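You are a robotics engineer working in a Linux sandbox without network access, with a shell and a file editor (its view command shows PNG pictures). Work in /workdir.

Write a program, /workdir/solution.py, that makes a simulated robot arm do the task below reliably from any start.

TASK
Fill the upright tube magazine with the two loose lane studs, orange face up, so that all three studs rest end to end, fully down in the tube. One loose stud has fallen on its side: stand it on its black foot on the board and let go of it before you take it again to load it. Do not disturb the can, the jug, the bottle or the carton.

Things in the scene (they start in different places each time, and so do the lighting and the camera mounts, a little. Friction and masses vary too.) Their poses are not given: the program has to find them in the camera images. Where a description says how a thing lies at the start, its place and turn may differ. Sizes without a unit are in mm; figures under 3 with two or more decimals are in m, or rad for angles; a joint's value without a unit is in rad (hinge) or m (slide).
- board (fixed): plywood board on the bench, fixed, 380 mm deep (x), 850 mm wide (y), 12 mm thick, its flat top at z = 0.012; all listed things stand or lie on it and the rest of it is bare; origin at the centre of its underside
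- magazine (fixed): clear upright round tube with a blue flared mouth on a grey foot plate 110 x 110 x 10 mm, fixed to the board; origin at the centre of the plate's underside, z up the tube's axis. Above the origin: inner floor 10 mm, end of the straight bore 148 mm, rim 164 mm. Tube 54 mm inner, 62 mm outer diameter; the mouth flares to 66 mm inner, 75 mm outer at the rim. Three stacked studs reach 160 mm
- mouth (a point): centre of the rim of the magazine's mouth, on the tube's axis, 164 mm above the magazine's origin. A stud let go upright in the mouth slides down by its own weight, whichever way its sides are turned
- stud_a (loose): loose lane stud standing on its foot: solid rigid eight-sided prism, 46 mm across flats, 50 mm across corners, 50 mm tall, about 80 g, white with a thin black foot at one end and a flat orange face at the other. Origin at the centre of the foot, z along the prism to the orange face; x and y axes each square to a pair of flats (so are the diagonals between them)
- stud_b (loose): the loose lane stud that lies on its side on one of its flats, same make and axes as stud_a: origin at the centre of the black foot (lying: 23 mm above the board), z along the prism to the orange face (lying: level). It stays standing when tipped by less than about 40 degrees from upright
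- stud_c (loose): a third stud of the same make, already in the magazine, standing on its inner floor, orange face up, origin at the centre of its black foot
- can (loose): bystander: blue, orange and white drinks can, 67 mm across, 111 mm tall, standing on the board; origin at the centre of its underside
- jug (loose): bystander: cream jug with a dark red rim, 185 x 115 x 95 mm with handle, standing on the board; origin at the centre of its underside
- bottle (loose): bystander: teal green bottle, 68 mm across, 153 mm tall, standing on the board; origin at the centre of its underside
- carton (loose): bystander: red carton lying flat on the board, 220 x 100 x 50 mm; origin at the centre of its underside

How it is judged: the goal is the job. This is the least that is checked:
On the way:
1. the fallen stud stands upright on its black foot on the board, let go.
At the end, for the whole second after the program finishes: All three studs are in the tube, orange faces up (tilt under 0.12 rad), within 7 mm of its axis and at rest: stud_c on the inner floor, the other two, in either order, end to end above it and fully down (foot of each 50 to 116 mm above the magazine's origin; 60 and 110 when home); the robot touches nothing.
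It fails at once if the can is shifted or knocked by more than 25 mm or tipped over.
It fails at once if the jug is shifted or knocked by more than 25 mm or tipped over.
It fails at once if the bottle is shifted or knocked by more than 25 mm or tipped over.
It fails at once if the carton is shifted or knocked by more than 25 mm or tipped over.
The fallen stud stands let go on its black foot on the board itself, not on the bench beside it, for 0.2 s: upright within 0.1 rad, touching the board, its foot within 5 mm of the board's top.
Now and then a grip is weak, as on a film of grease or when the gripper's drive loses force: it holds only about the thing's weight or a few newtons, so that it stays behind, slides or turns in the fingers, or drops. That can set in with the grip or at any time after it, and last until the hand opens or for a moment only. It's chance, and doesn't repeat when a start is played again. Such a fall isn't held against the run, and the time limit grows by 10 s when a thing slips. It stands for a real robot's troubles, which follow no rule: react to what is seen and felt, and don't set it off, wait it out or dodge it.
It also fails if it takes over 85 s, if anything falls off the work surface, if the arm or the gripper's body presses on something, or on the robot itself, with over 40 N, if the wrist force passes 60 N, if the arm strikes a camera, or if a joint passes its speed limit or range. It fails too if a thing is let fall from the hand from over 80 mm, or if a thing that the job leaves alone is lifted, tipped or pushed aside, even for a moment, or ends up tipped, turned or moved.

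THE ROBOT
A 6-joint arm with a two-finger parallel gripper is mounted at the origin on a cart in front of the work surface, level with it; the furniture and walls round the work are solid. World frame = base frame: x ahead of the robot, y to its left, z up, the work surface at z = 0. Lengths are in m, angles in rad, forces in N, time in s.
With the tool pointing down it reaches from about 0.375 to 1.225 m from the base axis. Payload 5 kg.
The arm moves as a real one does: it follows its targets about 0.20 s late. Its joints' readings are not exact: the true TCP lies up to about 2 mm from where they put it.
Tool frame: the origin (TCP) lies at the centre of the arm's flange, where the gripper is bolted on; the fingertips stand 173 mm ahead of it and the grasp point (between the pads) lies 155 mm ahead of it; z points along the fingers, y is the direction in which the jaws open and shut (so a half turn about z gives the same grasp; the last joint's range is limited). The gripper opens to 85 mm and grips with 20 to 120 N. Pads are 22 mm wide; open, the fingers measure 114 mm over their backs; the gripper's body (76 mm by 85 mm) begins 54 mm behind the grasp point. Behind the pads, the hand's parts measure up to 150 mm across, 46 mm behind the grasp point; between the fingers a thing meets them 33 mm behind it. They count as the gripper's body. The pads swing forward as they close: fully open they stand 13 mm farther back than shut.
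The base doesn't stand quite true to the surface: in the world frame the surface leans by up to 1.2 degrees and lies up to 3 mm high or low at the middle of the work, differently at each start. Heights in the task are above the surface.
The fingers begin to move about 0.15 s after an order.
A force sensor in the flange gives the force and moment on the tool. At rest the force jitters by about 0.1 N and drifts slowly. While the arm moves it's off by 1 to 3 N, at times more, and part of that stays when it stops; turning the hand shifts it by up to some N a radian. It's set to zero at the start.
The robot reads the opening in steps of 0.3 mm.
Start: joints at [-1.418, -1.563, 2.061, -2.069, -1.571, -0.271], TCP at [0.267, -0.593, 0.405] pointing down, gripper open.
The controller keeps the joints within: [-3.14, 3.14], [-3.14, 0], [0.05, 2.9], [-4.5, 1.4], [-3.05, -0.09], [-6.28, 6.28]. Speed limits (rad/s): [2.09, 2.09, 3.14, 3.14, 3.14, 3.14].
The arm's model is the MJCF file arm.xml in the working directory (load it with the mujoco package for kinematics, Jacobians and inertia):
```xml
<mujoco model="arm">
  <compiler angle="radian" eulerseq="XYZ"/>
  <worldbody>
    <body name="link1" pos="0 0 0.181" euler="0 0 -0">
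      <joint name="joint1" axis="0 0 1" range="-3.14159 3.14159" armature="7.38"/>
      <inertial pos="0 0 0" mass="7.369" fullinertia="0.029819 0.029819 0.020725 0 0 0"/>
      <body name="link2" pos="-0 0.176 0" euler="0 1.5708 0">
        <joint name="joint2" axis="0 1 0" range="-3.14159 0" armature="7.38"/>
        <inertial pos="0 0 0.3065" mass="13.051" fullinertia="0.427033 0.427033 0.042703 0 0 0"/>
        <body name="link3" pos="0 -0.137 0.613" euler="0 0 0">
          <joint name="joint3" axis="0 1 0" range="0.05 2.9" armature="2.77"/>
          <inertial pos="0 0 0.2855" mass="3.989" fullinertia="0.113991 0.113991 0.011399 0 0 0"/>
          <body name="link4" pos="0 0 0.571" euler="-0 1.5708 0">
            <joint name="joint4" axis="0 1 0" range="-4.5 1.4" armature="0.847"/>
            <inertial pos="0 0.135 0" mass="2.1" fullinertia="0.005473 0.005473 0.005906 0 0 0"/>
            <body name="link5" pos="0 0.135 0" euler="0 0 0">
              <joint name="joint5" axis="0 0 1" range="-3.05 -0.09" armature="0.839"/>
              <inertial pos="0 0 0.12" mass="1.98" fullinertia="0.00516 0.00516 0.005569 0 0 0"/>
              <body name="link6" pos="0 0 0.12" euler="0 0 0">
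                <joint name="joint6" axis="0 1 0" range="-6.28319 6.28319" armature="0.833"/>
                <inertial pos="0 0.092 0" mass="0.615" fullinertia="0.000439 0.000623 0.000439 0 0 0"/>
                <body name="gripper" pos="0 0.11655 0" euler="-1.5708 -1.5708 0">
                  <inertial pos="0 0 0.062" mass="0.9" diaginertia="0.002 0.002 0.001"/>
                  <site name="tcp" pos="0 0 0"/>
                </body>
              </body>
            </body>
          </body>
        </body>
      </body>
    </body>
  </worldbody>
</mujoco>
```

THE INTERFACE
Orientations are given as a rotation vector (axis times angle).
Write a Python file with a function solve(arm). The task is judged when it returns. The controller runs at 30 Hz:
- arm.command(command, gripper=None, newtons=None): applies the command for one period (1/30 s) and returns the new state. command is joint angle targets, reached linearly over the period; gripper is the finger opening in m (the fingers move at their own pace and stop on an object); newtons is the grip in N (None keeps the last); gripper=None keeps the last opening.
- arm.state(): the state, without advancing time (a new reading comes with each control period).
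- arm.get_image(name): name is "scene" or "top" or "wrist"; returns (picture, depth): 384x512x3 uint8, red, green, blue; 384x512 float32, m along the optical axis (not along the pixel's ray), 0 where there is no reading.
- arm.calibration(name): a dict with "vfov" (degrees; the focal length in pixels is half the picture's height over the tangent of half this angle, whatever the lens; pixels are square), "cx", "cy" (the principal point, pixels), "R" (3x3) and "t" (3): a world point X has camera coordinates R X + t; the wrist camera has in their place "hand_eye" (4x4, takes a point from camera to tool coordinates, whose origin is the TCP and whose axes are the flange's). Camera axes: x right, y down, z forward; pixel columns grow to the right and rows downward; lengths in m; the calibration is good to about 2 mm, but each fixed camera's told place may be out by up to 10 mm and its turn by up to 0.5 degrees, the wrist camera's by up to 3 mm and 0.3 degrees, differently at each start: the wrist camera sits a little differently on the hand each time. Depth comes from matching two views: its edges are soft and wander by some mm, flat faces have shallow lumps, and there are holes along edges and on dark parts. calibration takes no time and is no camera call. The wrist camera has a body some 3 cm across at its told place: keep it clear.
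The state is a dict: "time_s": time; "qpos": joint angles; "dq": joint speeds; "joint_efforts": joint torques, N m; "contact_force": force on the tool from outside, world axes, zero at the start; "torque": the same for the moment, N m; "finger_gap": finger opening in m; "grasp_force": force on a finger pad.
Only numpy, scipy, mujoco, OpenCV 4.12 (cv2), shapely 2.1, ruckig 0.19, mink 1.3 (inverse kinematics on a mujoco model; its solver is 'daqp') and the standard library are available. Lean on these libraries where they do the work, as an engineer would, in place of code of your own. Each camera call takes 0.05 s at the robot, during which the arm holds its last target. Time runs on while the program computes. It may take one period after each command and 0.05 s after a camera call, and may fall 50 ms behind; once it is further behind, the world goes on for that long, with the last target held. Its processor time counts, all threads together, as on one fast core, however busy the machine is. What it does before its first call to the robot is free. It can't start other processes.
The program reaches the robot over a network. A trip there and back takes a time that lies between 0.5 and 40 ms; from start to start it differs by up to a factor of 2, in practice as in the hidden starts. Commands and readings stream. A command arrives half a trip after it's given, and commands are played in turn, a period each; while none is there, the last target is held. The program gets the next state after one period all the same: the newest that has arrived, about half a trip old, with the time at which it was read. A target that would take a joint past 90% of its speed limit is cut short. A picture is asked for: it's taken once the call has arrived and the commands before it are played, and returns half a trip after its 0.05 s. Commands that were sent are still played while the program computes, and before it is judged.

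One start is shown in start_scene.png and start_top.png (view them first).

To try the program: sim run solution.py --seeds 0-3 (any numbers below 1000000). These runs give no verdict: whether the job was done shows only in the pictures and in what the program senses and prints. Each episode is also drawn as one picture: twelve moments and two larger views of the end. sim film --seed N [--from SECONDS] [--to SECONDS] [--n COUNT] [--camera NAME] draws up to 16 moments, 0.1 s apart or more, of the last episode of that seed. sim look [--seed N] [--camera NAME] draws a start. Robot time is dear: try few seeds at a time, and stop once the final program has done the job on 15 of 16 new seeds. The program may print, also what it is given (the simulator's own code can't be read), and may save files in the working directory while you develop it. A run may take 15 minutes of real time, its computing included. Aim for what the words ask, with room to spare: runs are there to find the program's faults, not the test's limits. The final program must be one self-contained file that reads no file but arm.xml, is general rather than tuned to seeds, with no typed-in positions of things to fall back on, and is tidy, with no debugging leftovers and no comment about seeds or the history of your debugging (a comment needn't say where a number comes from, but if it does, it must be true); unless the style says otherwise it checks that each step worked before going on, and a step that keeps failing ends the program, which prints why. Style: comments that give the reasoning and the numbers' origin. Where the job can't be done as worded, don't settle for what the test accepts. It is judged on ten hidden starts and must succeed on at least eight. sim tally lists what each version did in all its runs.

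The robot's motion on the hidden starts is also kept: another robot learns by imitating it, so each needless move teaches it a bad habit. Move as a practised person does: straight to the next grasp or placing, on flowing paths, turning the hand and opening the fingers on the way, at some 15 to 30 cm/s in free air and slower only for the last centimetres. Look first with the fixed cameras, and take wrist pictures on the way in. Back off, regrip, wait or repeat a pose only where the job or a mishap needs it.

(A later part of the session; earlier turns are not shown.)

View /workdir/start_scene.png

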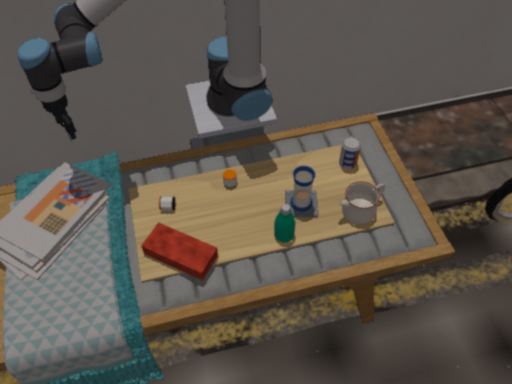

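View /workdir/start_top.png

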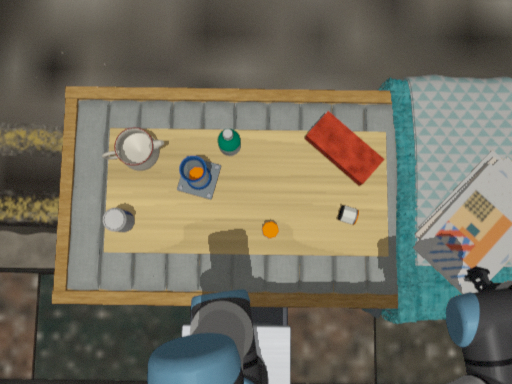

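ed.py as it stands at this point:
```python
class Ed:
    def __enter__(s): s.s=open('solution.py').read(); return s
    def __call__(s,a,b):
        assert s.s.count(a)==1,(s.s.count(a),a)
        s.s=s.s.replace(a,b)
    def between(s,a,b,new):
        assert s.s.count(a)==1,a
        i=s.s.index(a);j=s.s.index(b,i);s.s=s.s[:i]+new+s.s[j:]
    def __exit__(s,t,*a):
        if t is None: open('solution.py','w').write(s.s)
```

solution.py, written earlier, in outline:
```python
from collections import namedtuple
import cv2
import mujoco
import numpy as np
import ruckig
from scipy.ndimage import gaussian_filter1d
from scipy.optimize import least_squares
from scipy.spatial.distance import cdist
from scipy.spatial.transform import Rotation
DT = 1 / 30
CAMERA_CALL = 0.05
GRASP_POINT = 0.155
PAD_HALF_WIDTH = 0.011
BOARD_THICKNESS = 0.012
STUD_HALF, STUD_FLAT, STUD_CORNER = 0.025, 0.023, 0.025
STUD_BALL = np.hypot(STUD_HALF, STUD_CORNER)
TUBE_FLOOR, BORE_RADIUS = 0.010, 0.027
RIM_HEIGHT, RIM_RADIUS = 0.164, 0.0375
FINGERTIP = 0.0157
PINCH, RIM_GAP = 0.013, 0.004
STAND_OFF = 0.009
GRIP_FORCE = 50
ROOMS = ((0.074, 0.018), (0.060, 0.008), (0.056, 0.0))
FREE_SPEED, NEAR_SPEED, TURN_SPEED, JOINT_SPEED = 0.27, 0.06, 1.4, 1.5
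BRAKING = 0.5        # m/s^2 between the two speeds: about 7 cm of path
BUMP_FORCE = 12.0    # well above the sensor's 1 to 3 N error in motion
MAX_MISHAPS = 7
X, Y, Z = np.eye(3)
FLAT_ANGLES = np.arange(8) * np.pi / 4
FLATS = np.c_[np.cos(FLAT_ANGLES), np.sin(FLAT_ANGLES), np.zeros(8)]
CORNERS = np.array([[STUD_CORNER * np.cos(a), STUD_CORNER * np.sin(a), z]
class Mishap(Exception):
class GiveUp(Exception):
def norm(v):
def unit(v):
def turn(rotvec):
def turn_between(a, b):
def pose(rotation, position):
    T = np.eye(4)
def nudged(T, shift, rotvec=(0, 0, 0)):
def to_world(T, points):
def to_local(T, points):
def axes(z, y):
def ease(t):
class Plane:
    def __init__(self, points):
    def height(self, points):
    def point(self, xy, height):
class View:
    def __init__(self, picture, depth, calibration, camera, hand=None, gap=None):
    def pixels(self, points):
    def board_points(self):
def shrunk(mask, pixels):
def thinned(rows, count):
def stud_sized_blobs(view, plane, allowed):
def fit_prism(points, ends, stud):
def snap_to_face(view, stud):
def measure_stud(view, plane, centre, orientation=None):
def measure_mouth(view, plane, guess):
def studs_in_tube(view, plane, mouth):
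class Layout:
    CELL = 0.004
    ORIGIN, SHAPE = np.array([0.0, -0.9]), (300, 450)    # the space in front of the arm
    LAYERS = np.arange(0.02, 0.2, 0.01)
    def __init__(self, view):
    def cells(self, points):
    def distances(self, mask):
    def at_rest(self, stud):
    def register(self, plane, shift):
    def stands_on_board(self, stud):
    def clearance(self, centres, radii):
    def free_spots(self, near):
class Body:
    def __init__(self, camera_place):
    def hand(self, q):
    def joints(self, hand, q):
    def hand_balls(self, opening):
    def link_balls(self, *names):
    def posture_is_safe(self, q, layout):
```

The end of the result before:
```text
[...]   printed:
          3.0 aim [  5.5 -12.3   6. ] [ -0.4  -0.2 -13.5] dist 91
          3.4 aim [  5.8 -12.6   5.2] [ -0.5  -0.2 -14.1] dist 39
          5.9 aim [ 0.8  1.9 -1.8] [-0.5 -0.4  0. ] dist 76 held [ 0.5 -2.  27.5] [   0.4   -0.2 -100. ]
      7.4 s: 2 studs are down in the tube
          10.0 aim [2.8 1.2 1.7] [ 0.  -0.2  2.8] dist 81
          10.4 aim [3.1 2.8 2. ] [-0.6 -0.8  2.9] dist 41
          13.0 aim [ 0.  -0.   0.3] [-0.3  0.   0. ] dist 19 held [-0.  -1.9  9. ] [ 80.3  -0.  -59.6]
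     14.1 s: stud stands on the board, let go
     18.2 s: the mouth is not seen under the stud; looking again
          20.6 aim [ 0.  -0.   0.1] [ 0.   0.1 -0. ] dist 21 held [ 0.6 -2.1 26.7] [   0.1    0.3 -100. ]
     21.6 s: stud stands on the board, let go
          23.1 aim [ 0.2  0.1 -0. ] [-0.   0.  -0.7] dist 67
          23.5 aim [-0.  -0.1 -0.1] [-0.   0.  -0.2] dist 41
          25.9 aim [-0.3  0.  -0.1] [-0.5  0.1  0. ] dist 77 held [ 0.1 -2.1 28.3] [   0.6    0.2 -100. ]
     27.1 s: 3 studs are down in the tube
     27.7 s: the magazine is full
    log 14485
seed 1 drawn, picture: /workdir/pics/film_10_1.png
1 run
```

```bash
cd /workdir; cat > lib.py <<'E'
import pickle
from solution import *
np.set_printoptions(precision=1,suppress=True,linewidth=170)
def load(k):
    log,pics,cal=pickle.load(open(f'data/r{k}.pkl','rb'));he=nudged(cal['wrist']['hand_eye'],-GRASP_POINT*Z);B=Body(he[:3,3]);V=[]
    for n,s0,s1,im in pics:
        c=cal[n]
        if n=='wrist':
            age=.05/(s1['time_s']-s0['time_s']);h=B.hand(age*s0['qpos']+(1-age)*s1['qpos']);v=View(*im,c,h@he,h,s1['finger_gap'])
        else: v=View(*im,c,np.linalg.inv(pose(c['R'],c['t'])))
        v.t=s1['time_s'];v.dt=s1['time_s']-s0['time_s'];V.append(v)
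    return log,V,B
E
cat > t3.py <<'E'
from lib import *
import dbg
log,V,B=load(14485);L=Layout(V[0]);g=L.mouth+[.006,-.011,0];T=[]
for v in V[1:]:
    if norm(v.hand[:2,3]-g[:2])<.03:
        P=Plane(v.board_points());m=dbg.measure_mouth(v,P,g);print(v.t,v.dt,P.fit*1e3,m if m is None else m*1e3)
        c=P.point(g,.164) if m is None else m
        im=cv2.resize(v.picture[130:330,166:346,::-1],None,fx=3.5,fy=3.5,interpolation=cv2.INTER_LINEAR);a=np.linspace(0,6.28,60)
        for p in v.pixels(c+.0375*np.c_[np.cos(a),np.sin(a)]@axes(P.up,Y)[:,:2].T): cv2.circle(im,tuple(np.int32((p-[166,130]+.5)*3.5)),1,(0,255,0) if m is not None else (0,0,255),-1)
        T.append(im)
T+=[T[0]*0]*(6-len(T));cv2.imwrite('pics/w.png',np.vstack([np.hstack(T[:3]),np.hstack(T[3:6])]))
E
python t3.py
```

View /workdir/pics/w.png

View /workdir/pics/film_10_1.png

```text
[67 50 -0.14 0.33]5.8833 0.08330000000000037 [-15.9   2.5  19.3] [569.  162.5 174.7]
[92 43 -0.10 0.21]7.1 0.08329999999999949 [-15.1   2.   20.4] [570.6 162.5 176.2]
[100 42 -0.09 0.21]7.375 0.07500000000000018 [-15.5   2.5  20.7] [570.6 162.5 176.3]
18.2417 0.07500000000000284 [-14.2   1.2  19.7] None
[64 49 -0.11 0.30]25.9083 0.08330000000000126 [-14.5   1.2  18.6] [570.6 161.8 174.6]
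[95 39 -0.05 0.17]27.125 0.08330000000000126 [-13.9   1.1  19.9] [569.7 161.1 176.2]
```

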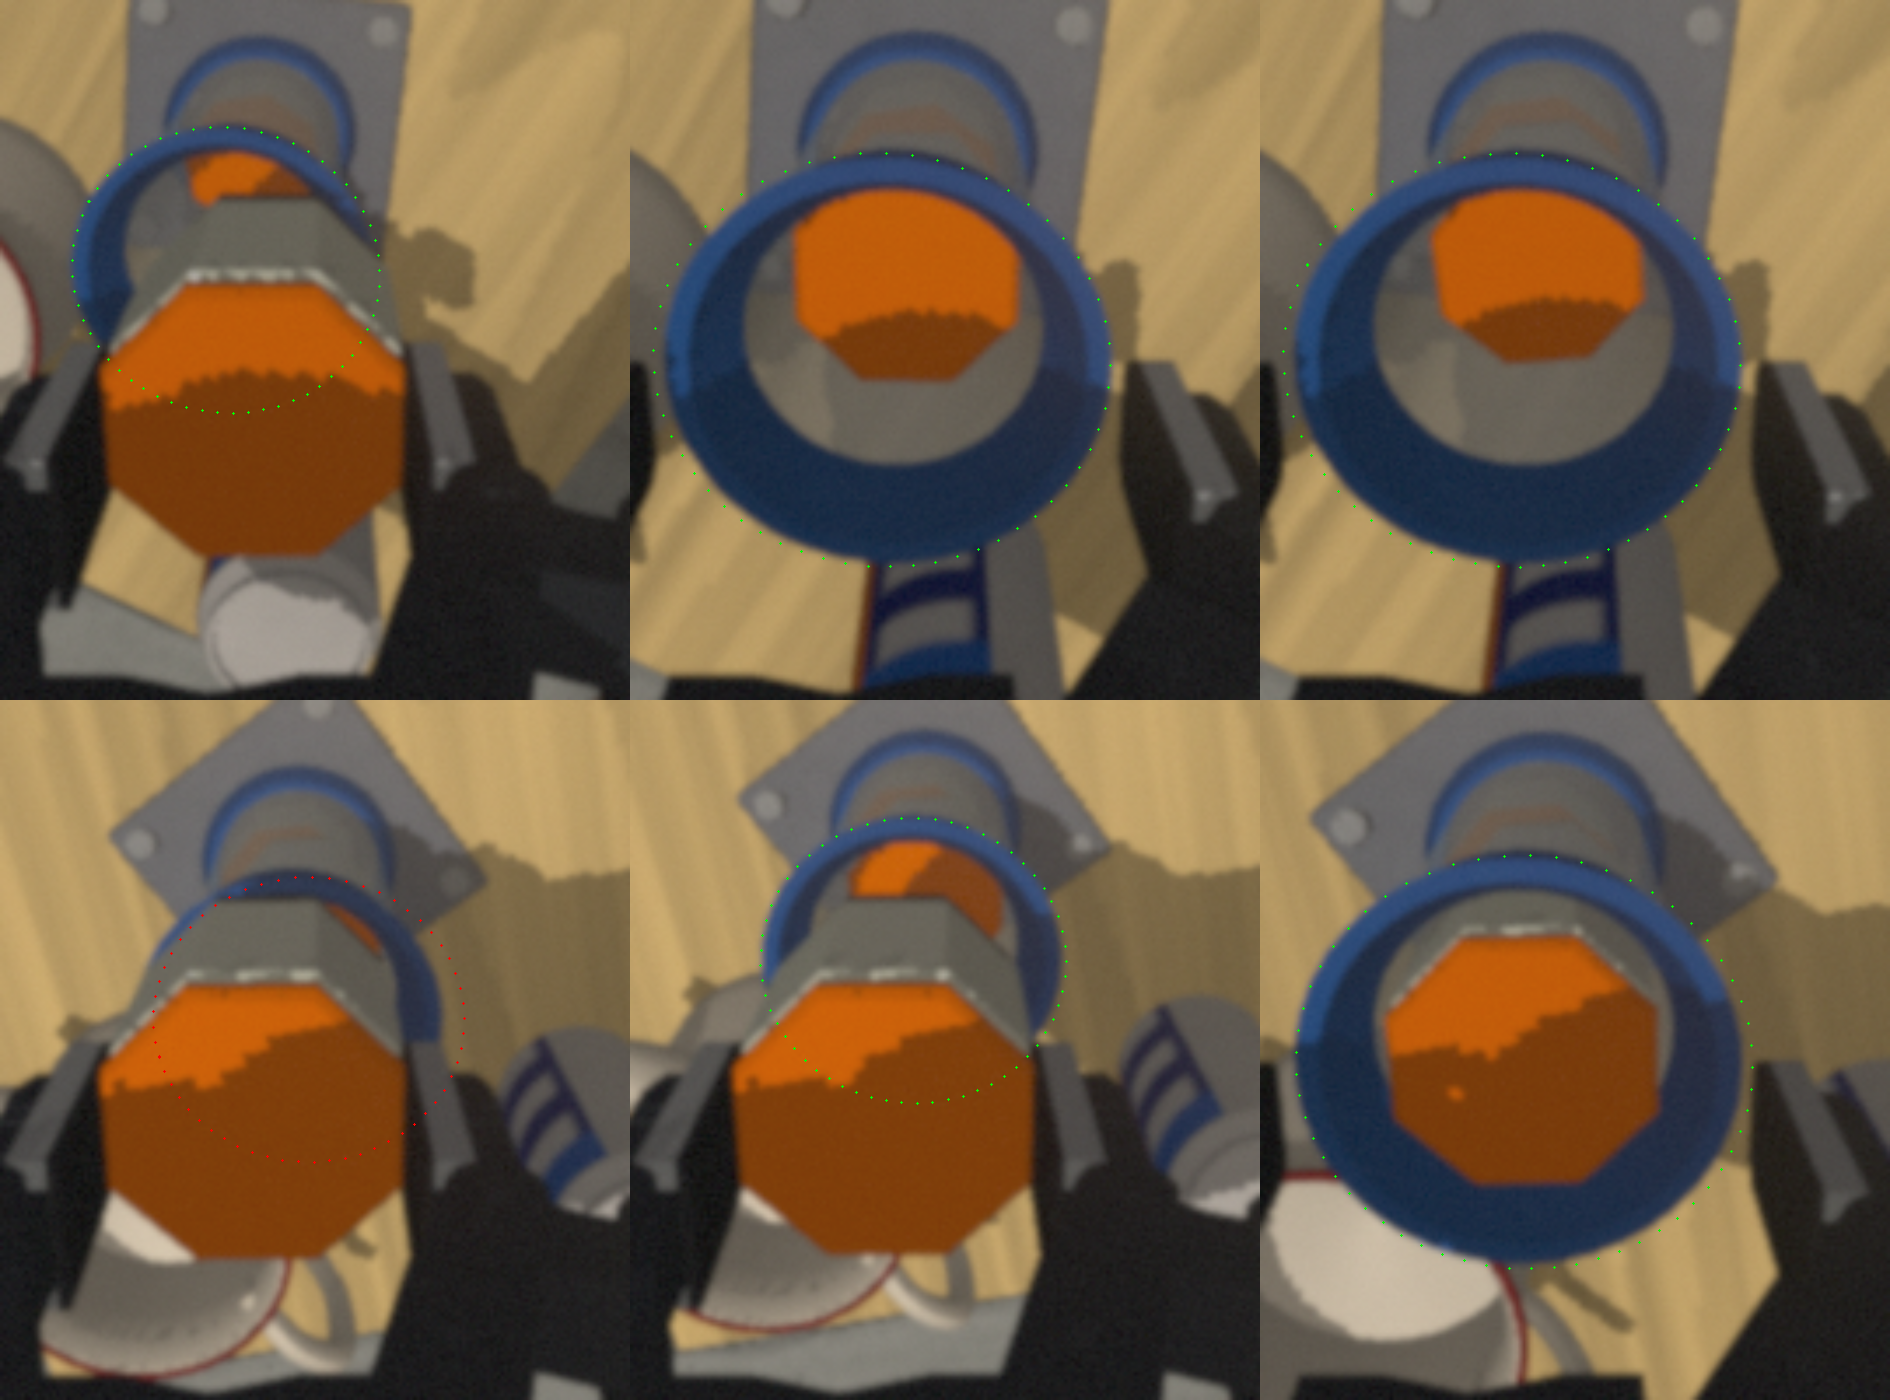

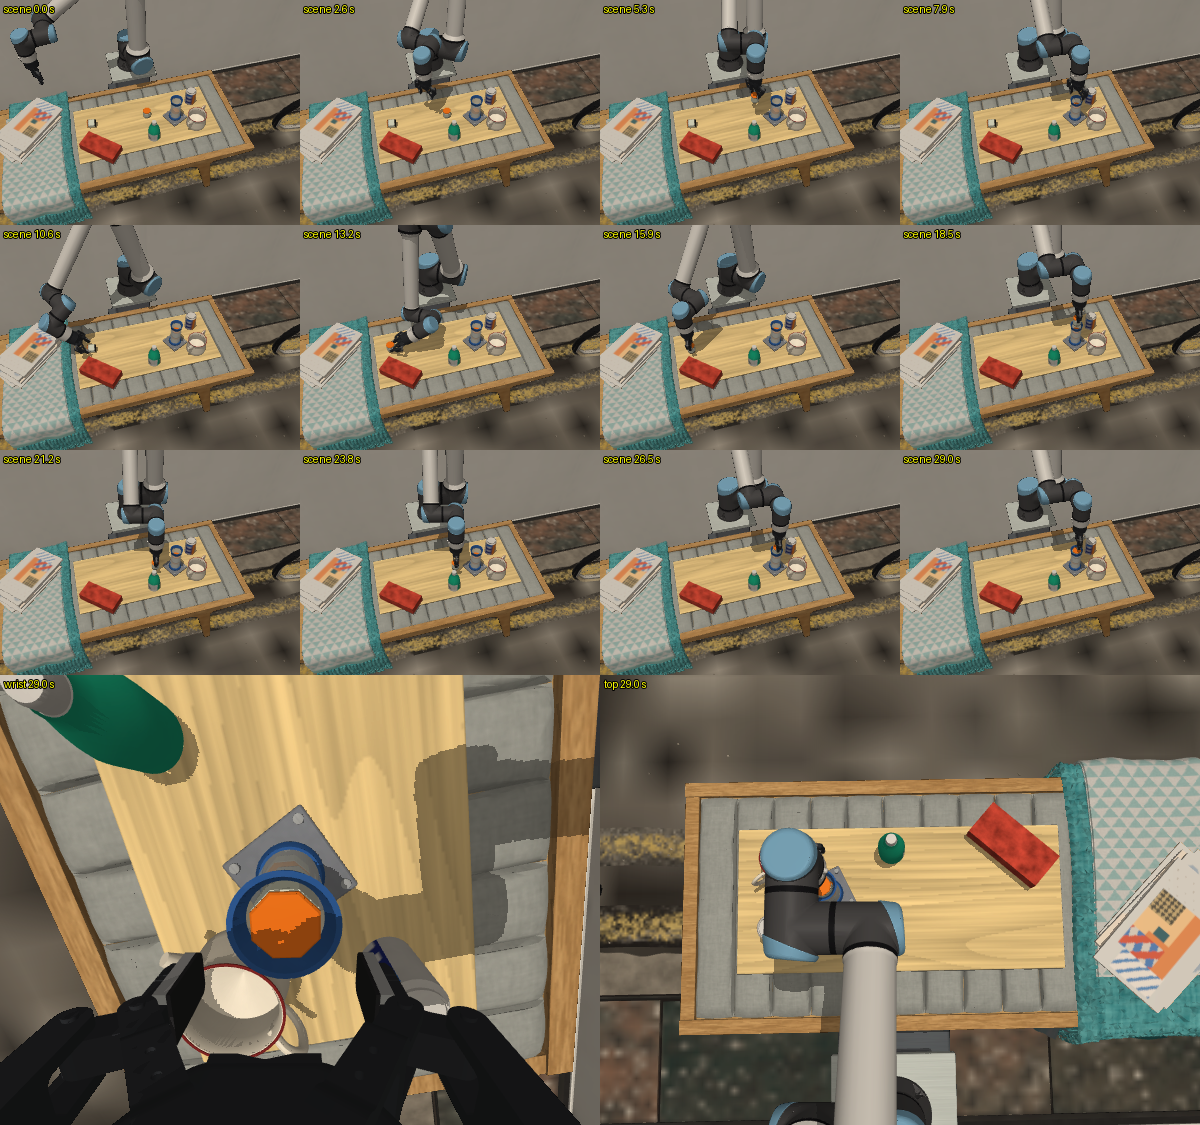

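```bash
cd /workdir; sim tally; cat > t4.py <<'E'
from lib import *
import dbg
log,V,B=load(14485);g=np.array([.570,.162,0])
lg,pics,c=pickle.load(open('data/probe.pkl','rb'));he=nudged(c['hand_eye'],-GRASP_POINT*Z)
W=[(v,g) for v in V[1:] if norm(v.hand[:2,3]-g[:2])<.03]
for tag,s0,s1,im in pics[11:]:
    h=B.hand(s1['qpos']);W.append((View(*im,c,h@he,h,s1['finger_gap']),np.array([.52,.228,0])))
for r,hh in ((.037,.164),(.0365,.164),(.037,.1625),(.0375,.161)):
    dbg.RIM_RADIUS=r;dbg.RIM_HEIGHT=hh;print(r,hh)
    for v,g in W:
        m=dbg.measure_mouth(v,Plane(v.board_points()),g);print(m if m is None else m*1e3)
for q,g,s in log[100:480:4]: print('%.2f'%s['time_s'],B.hand(s['qpos'])[:3,3]*1e3,s['contact_force'],'%.1f %.1f'%(s['finger_gap']*1e3,s['grasp_force']))
E
python t4.py
```

```text
version 1, grab.py: 8 runs, on seeds 0-7; peak wrist force 0 N, highest fall 0 mm, largest shift of a thing to be left alone 0 mm
version 2, probe.py: 1 runs, on seeds 0; peak wrist force 11 N, highest fall 0 mm, largest shift of a thing to be left alone 0 mm
version 3, dev.py: 1 runs, on seeds 1; peak wrist force 12 N, highest fall 45 mm, largest shift of a thing to be left alone 0 mm
The program as it stands hasn't run.
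0.037 0.164
[71 56 -0.03 0.23][569.6 162.3 174.7]
[96 68 -0.16 0.20][570.  162.  176.2]
[100 68 -0.15 0.21][570.  162.  176.3]
None
[62 54 -0.08 0.21][570.7 161.1 174.6]
[84 49 -0.12 0.20][570.1 160.5 176.2]
[78 46 -0.09 0.28][520.8 228.9 183.1]
[70 40 -0.01 0.23][521.2 228.6 183. ]
0.0365 0.164
[70 59 0.16 0.24][570.  162.  174.7]
[93 75 0.08 0.23][570.  162.  176.2]
[95 77 0.17 0.15][569.8 161.7 176.3]
None
[60 53 0.03 0.15][570.6 160.5 174.6]
[86 74 0.11 0.17][570.4 160.2 176.2]
[78 57 -0.08 0.22][520.9 228.3 183.1]
[68 49 -0.02 0.28][521. 228. 183.]
0.037 0.1625
[69 57 0.04 0.22][569.7 162.8 173.2]
[90 71 0.08 0.16][569.5 162.4 174.7]
[96 77 0.08 0.17][569.5 162.4 174.8]
None
[62 56 -0.02 0.16][570.8 161.4 173.1]
[85 75 -0.01 0.19][570.6 161.  174.7]
[79 50 -0.18 0.29][520.3 228.9 181.6]
[68 41 -0.12 0.27][520.2 228.5 181.5]
0.0375 0.161
[71 56 -0.03 0.24][569.2 163.6 171.7]
[113 98 -0.02 0.16][569.1 163.1 173.2]
[119 104 -0.05 0.16][569.2 163.1 173.3]
None
[64 55 -0.06 0.21][570.9 162.3 171.6]
[103 76 -0.08 0.17][570.9 161.8 173.2]
[83 49 -0.18 0.35][519.3 229.1 180.1]
[72 38 -0.11 0.34][519.3 229.  180. ]
3.77 [512.4  -4.6  74.5] [ 0.8  1.2 -0.4] 74.0 0.0
3.90 [512.3  -4.6  68.5] [0.  0.7 0. ] 74.0 0.0
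4.03 [512.3  -4.6  65.8] [0.5 0.6 0. ] 74.0 0.0
4.17 [512.3  -4.6  65.1] [0.3 0.7 0. ] 57.4 0.0
4.30 [512.7  -4.8  65.3] [-0.8  1.4  8.9] 44.8 52.0
4.43 [512.6  -4.7  65.3] [1.6 0.7 2.6] 44.8 51.3
4.57 [512.1  -4.6  67.8] [ 1.2  0.7 -2. ] 44.8 51.0
4.70 [512.4  -4.4  80.4] [ 1.3 -0.8 -3.5] 44.8 51.1
4.83 [513.7  -2.6 104.8] [ 0.5  0.3 -1.8] 44.8 51.1
4.97 [516.6   3.3 136.1] [-0.  -1.7 -1.1] 44.8 51.1
5.10 [520.7  14.2 168.5] [ 0.5  0.8 -1.7] 44.8 51.1
5.23 [526.2  30.  199.5] [ 1.1  1.8 -1.9] 44.8 51.1
5.37 [533.   50.3 227.8] [ 0.1 -0.6 -1.3] 44.8 51.1
5.50 [541.1  74.8 252.1] [ 0.2 -1.1 -0.7] 44.8 51.1
5.63 [550.4 103.4 270.4] [ 1.4  1.2 -0. ] 44.8 51.1
5.77 [560.4 133.8 275.3] [0.8 2.1 0.9] 44.8 51.1
5.98 [566.3 156.6 249. ] [-1.  -0.1 -1.2] 44.8 51.1
6.12 [567.3 160.1 233.8] [ 0.9  1.5 -0.7] 44.8 51.1
6.25 [567.5 161.4 219.2] [ 0.6  1.6 -0.2] 44.8 51.1
6.38 [567.4 161.8 208.8] [ 0.1  0.8 -1.1] 44.8 51.1
6.52 [567.2 161.9 200.8] [ 0.5  0.2 -0.8] 44.8 51.1
6.65 [567.1 162.  196.3] [ 0.7  0.5 -0.8] 44.8 51.1
6.78 [567.1 162.  194.9] [ 0.5  0.6 -0.7] 44.8 51.1
6.92 [567.2 162.  194.6] [0.5 0.8 0.3] 56.5 0.0
7.13 [567.2 162.  194.5] [0.8 0.8 0.7] 74.0 0.0
7.27 [567.2 162.  194.5] [0.9 0.7 0.6] 74.0 0.0
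7.56 [567.2 162.  194.5] [0.9 0.5 0.4] 74.0 0.0
7.69 [567.2 162.  195.2] [ 0.7  0.2 -0.3] 74.0 0.0
7.83 [567.1 161.7 202. ] [-0.1  2.8  0.1] 74.0 0.0
7.96 [566.3 151.8 215.1] [1.7 3.5 0.8] 74.0 0.0
8.09 [563.1 126.3 223. ] [0.2 1.7 0.2] 74.0 0.0
8.22 [558.8  93.7 225.2] [-0.2  1.  -0.6] 74.0 0.0
8.36 [554.   59.3 224.2] [-0.6  0.1 -0.8] 74.0 0.0
8.49 [549.2  24.4 221.2] [ 0.9  0.5 -2.2] 74.0 0.0
8.62 [544.3 -10.4 217.1] [ 0.5  0.8 -1.3] 74.0 0.0
8.76 [539.4 -45.2 212. ] [ 0.9 -1.1 -1.6] 74.0 0.0
8.89 [534.6 -79.9 206.1] [-1.6 -2.4 -2.8] 74.0 0.0
9.03 [ 529.8 -114.6  199.6] [-1.3 -2.3 -2.6] 74.0 0.0
9.16 [ 525.  -149.1  192.3] [-1.5 -1.1 -1.3] 74.0 0.0
9.29 [ 520.2 -183.6  184.3] [-0.6 -0.3 -2.3] 74.0 0.0
9.43 [ 515.4 -217.8  175.4] [-2.2 -1.  -2.7] 74.0 0.0
9.56 [ 510.7 -251.9  165.6] [-1.5 -0.8 -2.1] 74.0 0.0
9.69 [ 506.1 -285.5  154.6] [-1.1 -2.  -2.3] 74.0 0.0
9.82 [ 501.5 -318.6  141.7] [-1.6 -1.8 -2. ] 74.0 0.0
10.04 [ 495.  -366.6  113.5] [-2.  -4.7 -4.4] 74.0 0.0
10.18 [ 493.5 -379.6   98.4] [-4.1 -3.2 -2.8] 74.0 0.0
10.31 [ 495.6 -377.8   81.6] [-1.9 -4.3 -4.1] 74.0 0.0
10.53 [ 498.  -367.2   62.9] [-3.7 -3.8 -4.5] 74.0 0.0
10.66 [ 499.1 -361.9   56.8] [-3.9 -3.  -3.8] 74.0 0.0
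10.79 [ 499.9 -357.    50.9] [-3.6 -2.1 -4.1] 74.0 0.0
10.93 [ 500.5 -353.8   46.7] [-3.2 -2.8 -4.3] 74.0 0.0
11.06 [ 500.7 -352.6   45.2] [-3.6 -2.6 -4.3] 71.5 0.0
11.19 [ 500.7 -352.3   44.8] [-3.4 -2.6 -4.1] 52.5 0.0
11.32 [ 500.9 -352.6   44.9] [-3.8 -4.2  1.3] 45.1 51.5
11.46 [ 500.8 -352.3   45.1] [-3.4 -2.8 -5.6] 45.1 51.0
11.59 [ 500.7 -352.1   49.6] [-4.6 -3.2 -7. ] 45.1 51.0
11.72 [ 500.9 -352.2   59.3] [-4.  -4.7 -4.7] 45.1 51.0
11.86 [ 500.9 -351.    65.7] [-4.2 -2.6 -2.9] 45.1 51.0
11.99 [ 500.8 -349.8   68.8] [-2.3 -3.8 -2.9] 45.1 51.0
12.12 [ 500.8 -348.9   70.5] [-2.2 -1.6 -2.5] 45.1 51.0
12.26 [ 500.8 -348.2   71.2] [-3.1  0.3 -0.4] 45.1 51.0
12.39 [ 500.9 -347.6   71.2] [-2.  -0.7  0.4] 45.1 51.0
12.53 [ 501.1 -347.1   70.8] [-3.3  0.9  2. ] 45.1 51.0
12.66 [ 501.4 -346.6   69.6] [-2.7  1.8  2.9] 45.1 51.0
12.79 [ 501.7 -346.1   67.1] [-2.8  2.9  3.2] 45.1 51.0
13.01 [ 500.9 -343.5   58.9] [-2.3  3.8  2.4] 45.1 51.1
13.14 [ 500.5 -342.8   56.4] [-2.1  5.4  3.1] 45.1 51.1
13.28 [ 500.3 -342.7   53.4] [-1.8  5.2  2.5] 45.1 51.1
13.41 [ 500.3 -342.6   49.8] [-2.2  4.4  2.1] 45.1 51.1
13.54 [ 500.1 -342.6   46.2] [-2.2  4.9  2.5] 45.1 51.1
13.68 [ 500.1 -342.6   44.1] [-2.1  4.6  2.4] 45.1 51.1
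13.81 [ 500.1 -342.6   43.3] [-1.9  5.   2.9] 47.4 0.0
13.94 [ 500.1 -342.6   43.2] [-2.   5.   2.9] 66.6 0.0
14.20 [ 500.1 -342.7   43.2] [-1.9  5.2  3. ] 74.0 0.0
14.33 [ 500.1 -342.8   43.5] [-2.3  4.8  2.7] 74.0 0.0
14.47 [ 500.4 -343.6   45.1] [-2.5  6.7  1.8] 74.0 0.0
14.60 [ 501.1 -345.5   47.5] [-1.7  4.8  1.9] 74.0 0.0
14.73 [ 501.3 -347.    49.8] [-3.4  3.1  2.6] 74.0 0.0
14.87 [ 501.2 -347.8   52. ] [-3.1  1.2  2.8] 74.0 0.0
15.00 [ 501.  -348.3   54.4] [-2.3 -0.3  2.4] 74.0 0.0
15.13 [ 501.  -348.9   57.8] [-3.5 -1.5  0.5] 74.0 0.0
15.27 [ 501.1 -349.8   62.2] [-4.  -0.7  0.2] 74.0 0.0
15.40 [ 501.  -349.8   64.2] [-3.  -1.3 -0.2] 71.5 0.0
15.53 [ 501.  -349.7   64.7] [-3.5 -1.1 -0.6] 52.5 0.0
15.67 [ 501.2 -349.9   65.1] [-2.9 -2.2  1.7] 44.8 53.0
15.80 [ 501.1 -349.6   65.3] [-3.5 -1.2 -2.2] 44.8 52.7
15.93 [ 500.9 -349.3   69.7] [-3.5 -0.9 -1.9] 44.8 52.7
16.07 [ 501.4 -348.1   85.3] [-4.5 -2.6 -3.7] 44.8 52.7
16.20 [ 503.4 -339.3  110.3] [-5.  -1.6 -1.3] 44.8 52.7
16.33 [ 506.6 -320.2  136.5] [-3.4 -2.1  0.1] 44.8 52.7
16.47 [ 510.4 -294.4  159.3] [-4.  -1.7 -2.7] 44.8 52.7
16.60 [ 514.6 -264.9  178.5] [-3.8 -1.7 -1.7] 44.8 52.7
16.73 [ 518.9 -233.6  194.8] [-3.1 -0.3 -1. ] 44.8 52.7
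16.87 [ 523.4 -201.   208.8] [-3.2 -1.7 -2.1] 44.8 52.7
17.00 [ 527.9 -167.8  221.1] [-3.4 -1.4  0.1] 44.8 52.7
```

```bash
cd /workdir; python - <<'E'
from ed import Ed
with Ed() as r:
    r('''    centre = plane.point(guess, RIM_HEIGHT)
''','''    centre = plane.point(guess, RIM_HEIGHT - 0.003)    # in pictures it is widest 3 mm below the top
''')
    r("    return centre + across @ fit.x","    return plane.point(centre + across @ fit.x, RIM_HEIGHT)")
    r("GRIP_FORCE = 50","GRIP_FORCE = 40")
    r('''end_speed):
        """The index for each control period: fast in free air, slow for the last 15 mm."""''','''end_speed, end_length):
        """The index for each control period: fast in free air, slow over the last end_length."""''')
    r("self.left - 0.015, 0","self.left - end_length, 0")
    r("             looks=(), aim=None):","             end_length=0.015, looks=(), aim=None):")
    r("path.schedule(joints, end_speed)","path.schedule(joints, end_speed, end_length)")
    r('''                better = aim(self.look("wrist"))
''','''                try:
                    better = aim(self.look("wrist"))
                except Mishap:
                    self.settle()    # the lagging hand may have hidden the target
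                    better = aim(self.look("wrist"))
''')
    r("0.058 * self.up, looks=(0.046,), aim=aim)","0.058 * self.up,\n                   end_length=0.035, looks=(0.042,), aim=aim)")
    r('''        for _ in range(3):
            view = robot.look("wrist")''','''        for _ in range(6):
            robot.wait(0.1)
            view = robot.look("wrist")''')
    r("            robot.wait(0.2)\n","")
    r("stud is None or abs((stud[:3, 2] - placed[:3, 2]) @ self.up) > 0.1 or","stud is None or")
E
cat solution.py devtail.py > dev.py; sim run dev.py --seeds 0,2,4,5
```

```text
seed 0: ran (20.28 s, 0.17 s of it while the program computed)
  peaks (forces smoothed over 0.04 s; joint_speed as a share of its limit): {'wrist_N': 10.45, 'joint_speed': 0.41}
  printed:
          2.2 aim [-3.1 -0.3 -0.3] [ 0.2 -0.5 16.4] dist 103
          2.6 aim [-3.3 -0.2 -0.3] [ 0.2 -0.5 15.8] dist 43
          5.9 aim [-6.1  0.7 -2.8] [ 0.2 -0.5 -0. ] dist 66 held [ 0.4  0.9 28.3] [   0.7   -0.4 -100. ]
      7.4 s: 2 studs are down in the tube
          9.4 aim [-0.  -4.1 -0.5] [ 0.9  0.4 -0.1] dist 87
          9.8 aim [ 0.2 -3.2 -0.1] [0.5 0.5 0. ] dist 40
          12.4 aim [ 0.   0.  -1.7] [0.3 0.2 0. ] dist 22 held [-0.   0.8  9.2] [ 79.6   0.6 -60.5]
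     13.4 s: stud stands on the board, let go
          16.9 aim [5.8 1.8 1. ] [-0.2  0.1  0. ] dist 63 held [ 1.   1.  26.5] [  -0.2    0.1 -100. ]
     18.4 s: 3 studs are down in the tube
     19.0 s: the magazine is full
    log 8174
seed 2: ran (19.55 s, 0.2 s of it while the program computed)
  peaks (forces smoothed over 0.04 s; joint_speed as a share of its limit): {'wrist_N': 9.64, 'joint_speed': 0.43}
  printed:
          2.6 aim [-7.2 -2.6 -2.9] [-0.1 -0.1 18.8] dist 101
          3.0 aim [-8.7 -4.7 -2.8] [-0.1 -0.1 19. ] dist 40
          5.7 aim [-3.4  0.9  0.9] [ 0.1 -0.1 -0. ] dist 62 held [ 0.3  0.4 27.2] [  -0.1    0.1 -100. ]
      7.2 s: 2 studs are down in the tube
          8.8 aim [-0.8  2.1  2.9] [ 0.4 -0.6  2.8] dist 97
          9.2 aim [-0.2  2.1  3.1] [-0.6  0.6  3. ] dist 42
          11.9 aim [-0.  -0.   0.6] [-0.1  0.   0. ] dist 19 held [-0.1  0.4  9.5] [ 70.8   0.2 -70.6]
     13.0 s: stud stands on the board, let go
          16.1 aim [ 2.2 -0.   1.1] [-0.1  0.1  0. ] dist 64 held [-1.9  0.4 26.2] [  -0.1    0.6 -100. ]
     17.6 s: 3 studs are down in the tube
     18.2 s: the magazine is full
    log 68866
seed 4: ran (20.6 s, 0.19 s of it while the program computed)
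  peaks (forces smoothed over 0.04 s; joint_speed as a share of its limit): {'wrist_N': 11.27, 'joint_speed': 0.42}
  printed:
          2.5 aim [ 6.7 -7.8  5.3] [ 0.2 -0.3 -2. ] dist 94
          2.9 aim [ 6.6 -7.6  5.6] [ 0.2 -0.3 -2.7] dist 39
          5.8 aim [-0.9  4.8 -0.5] [ 0.3  0.1 -0. ] dist 65 held [ 0.5  0.  28.4] [  -0.1   -0.1 -100. ]
      7.2 s: 2 studs are down in the tube
          9.4 aim [6.2 6.3 1.6] [ 0.  -0.1 -3.6] dist 82
          9.8 aim [5.7 5.8 1.3] [-0.6 -0.5 -3.7] dist 42
          12.4 aim [0. 0. 2.] [-0.5  0.1  0. ] dist 17 held [ 0.  -0.   9.7] [ 71.2   0.2 -70.2]
     13.5 s: stud stands on the board, let go
          17.2 aim [ 0.2 -0.9 -0.1] [-0.2 -0.1  0. ] dist 64 held [-1.   0.  28.7] [  -0.     0.4 -100. ]
     18.7 s: 3 studs are down in the tube
     19.3 s: the magazine is full
    log 3272
seed 5: ran (19.8 s, 0.31 s of it while the program computed)
  peaks (forces smoothed over 0.04 s; joint_speed as a share of its limit): {'wrist_N': 9.18, 'joint_speed': 0.45}
  printed:
          2.5 aim [ 7.1 -1.4  5.1] [ 0.1  0.  -1.5] dist 98
          2.9 aim [ 7.2 -1.1  5.4] [ 0.1  0.  -1.8] dist 39
          5.8 aim [-5.3 -0.3  0.1] [0.1 0.1 0. ] dist 60 held [ 0.2  0.7 28.3] [   0.1   -0.  -100. ]
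      7.2 s: 2 studs are down in the tube
          8.8 aim [-5.6  2.3  0.4] [-0.4  0.1 -3.2] dist 96
          9.1 aim [-5.4  1.9  0.2] [-0.6  0.3 -3.1] dist 41
          12.0 aim [-0.  -0.   2.6] [-0.4 -0.1 -0. ] dist 17 held [0.2 0.7 9.9] [ 71.2   0.2 -70.2]
     13.1 s: stud stands on the board, let go
          16.4 aim [ 0.3  0.2 -0.2] [0.1 0.3 0. ] dist 62 held [ 0.2  0.6 29.3] [  -0.     0.3 -100. ]
     17.9 s: 3 studs are down in the tube
     18.5 s: the magazine is full
    log 27462
    weak [15.0, 15.1, 15.2, 15.3, 15.4, 15.5, 15.6, 15.7, 15.8, 15.9, 16.0, 16.1, 16.2, 16.3, 16.4, 16.5, 16.6, 16.7, 16.8, 16.9, 17.0, 17.1, 17.2, 17.3]
seed 0 drawn, picture: /workdir/pics/film_14_0.png
seed 2 drawn, picture: /workdir/pics/film_14_2.png
seed 4 drawn, picture: /workdir/pics/film_14_4.png
seed 5 drawn, picture: /workdir/pics/film_14_5.png
4 run
```

View /workdir/pics/film_14_2.png

```bash
cd /workdir; cat > t5.py <<'E'
from lib import *
import sys
log,V,B=load(int(sys.argv[1]))
for q,g,s in log[::int(sys.argv[4])]:
    if float(sys.argv[2])<s['time_s']<float(sys.argv[3]): print('%.2f'%s['time_s'],B.hand(s['qpos'])[:3,3]*1e3,s['contact_force'],g,'%.1f %.1f'%(s['finger_gap']*1e3,s['grasp_force']))
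E
python t5.py 27462 14.3 17.8 4; sim film --seed 2 --from 9.5 --to 15 --n 12
```

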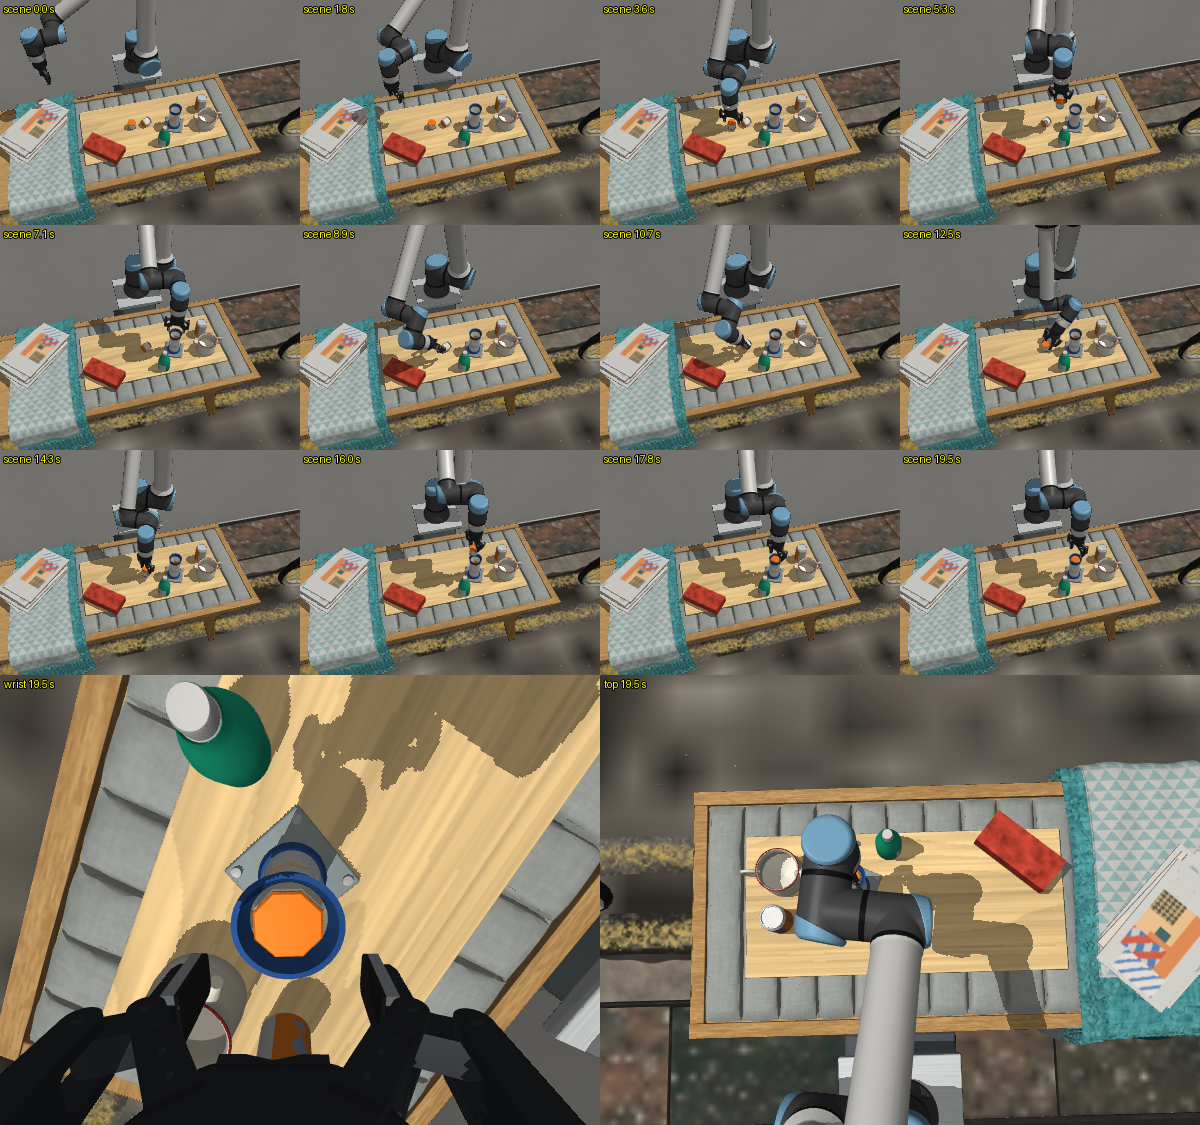

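```text
14.43 [ 526.5 -118.3   60.8] [ 0.8 -0.6  0.1] 0.0 74.0 0.0
14.56 [ 526.2 -118.2   61.8] [-0.  -0.5  0.1] 0.0 63.4 0.0
14.69 [ 526.2 -118.2   62.1] [-0.7 -0.6  8.6] 0.0 45.1 40.4
14.82 [ 526.3 -118.3   62.3] [ 0.3 -0.8  1.6] 0.0 45.1 41.6
14.96 [ 526.  -118.1   63.4] [ 0. -0. -1.] 0.0 45.6 20.1
15.09 [ 525.8 -118.1   72.2] [-0.4  1.1 -2.4] 0.0 45.6 13.1
15.22 [ 526.3 -116.8   93.1] [-1.7 -1.3 -1.6] 0.0 45.6 13.0
15.36 [ 527.2 -110.2  122.4] [ 0.1 -1.6 -2. ] 0.0 45.6 13.0
15.49 [528.3 -96.7 153.4] [-1.8 -1.4 -1.9] 0.0 45.6 13.0
15.62 [529.7 -77.3 182.5] [-0.4 -2.  -1.7] 0.0 45.6 13.0
15.76 [531.2 -53.3 208.4] [-0.7 -0.2 -2.1] 0.0 45.6 13.0
15.89 [532.9 -25.7 230.8] [-0.6 -2.2 -0.8] 0.0 45.6 13.0
16.02 [534.9   4.7 249. ] [ 0.  -1.2 -0.4] 0.0 45.6 13.0
16.16 [536.9  36.7 260.8] [ 0.1 -1.4 -0.2] 0.0 45.6 13.0
16.29 [538.4  62.2 258.9] [1.1 0.7 0.4] 0.0 45.6 13.0
16.51 [538.3  74.8 240.6] [0.1 0.1 0.2] 0.0 45.6 13.0
16.64 [538.7  76.2 232.7] [-0.5 -0.   0.8] 0.0 45.6 13.0
16.77 [538.8  76.6 224.6] [-1.  -0.3 -0. ] 0.0 45.6 13.0
16.91 [538.8  76.9 216.7] [-0.  -0.4 -0.5] 0.0 45.6 13.0
17.04 [538.8  77.  208.7] [ 0.1 -0.3  0.4] 0.0 45.6 13.0
17.18 [538.8  77.2 201.3] [ 0.9 -0.7 -0.5] 0.0 45.6 13.0
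17.31 [538.7  77.3 196.8] [ 0.1 -0.8  0.1] 0.0 45.6 13.0
17.44 [538.7  77.3 195.2] [-0.4 -0.3  0.1] 0.074 45.6 13.0
17.57 [538.8  77.3 194.9] [-0.3 -0.6  0.5] 0.074 56.3 0.0
17.71 [538.8  77.3 194.8] [-0.1 -0.4  0.1] 0.074 73.8 0.0
picture: /workdir/pics/part_0_2.png
```

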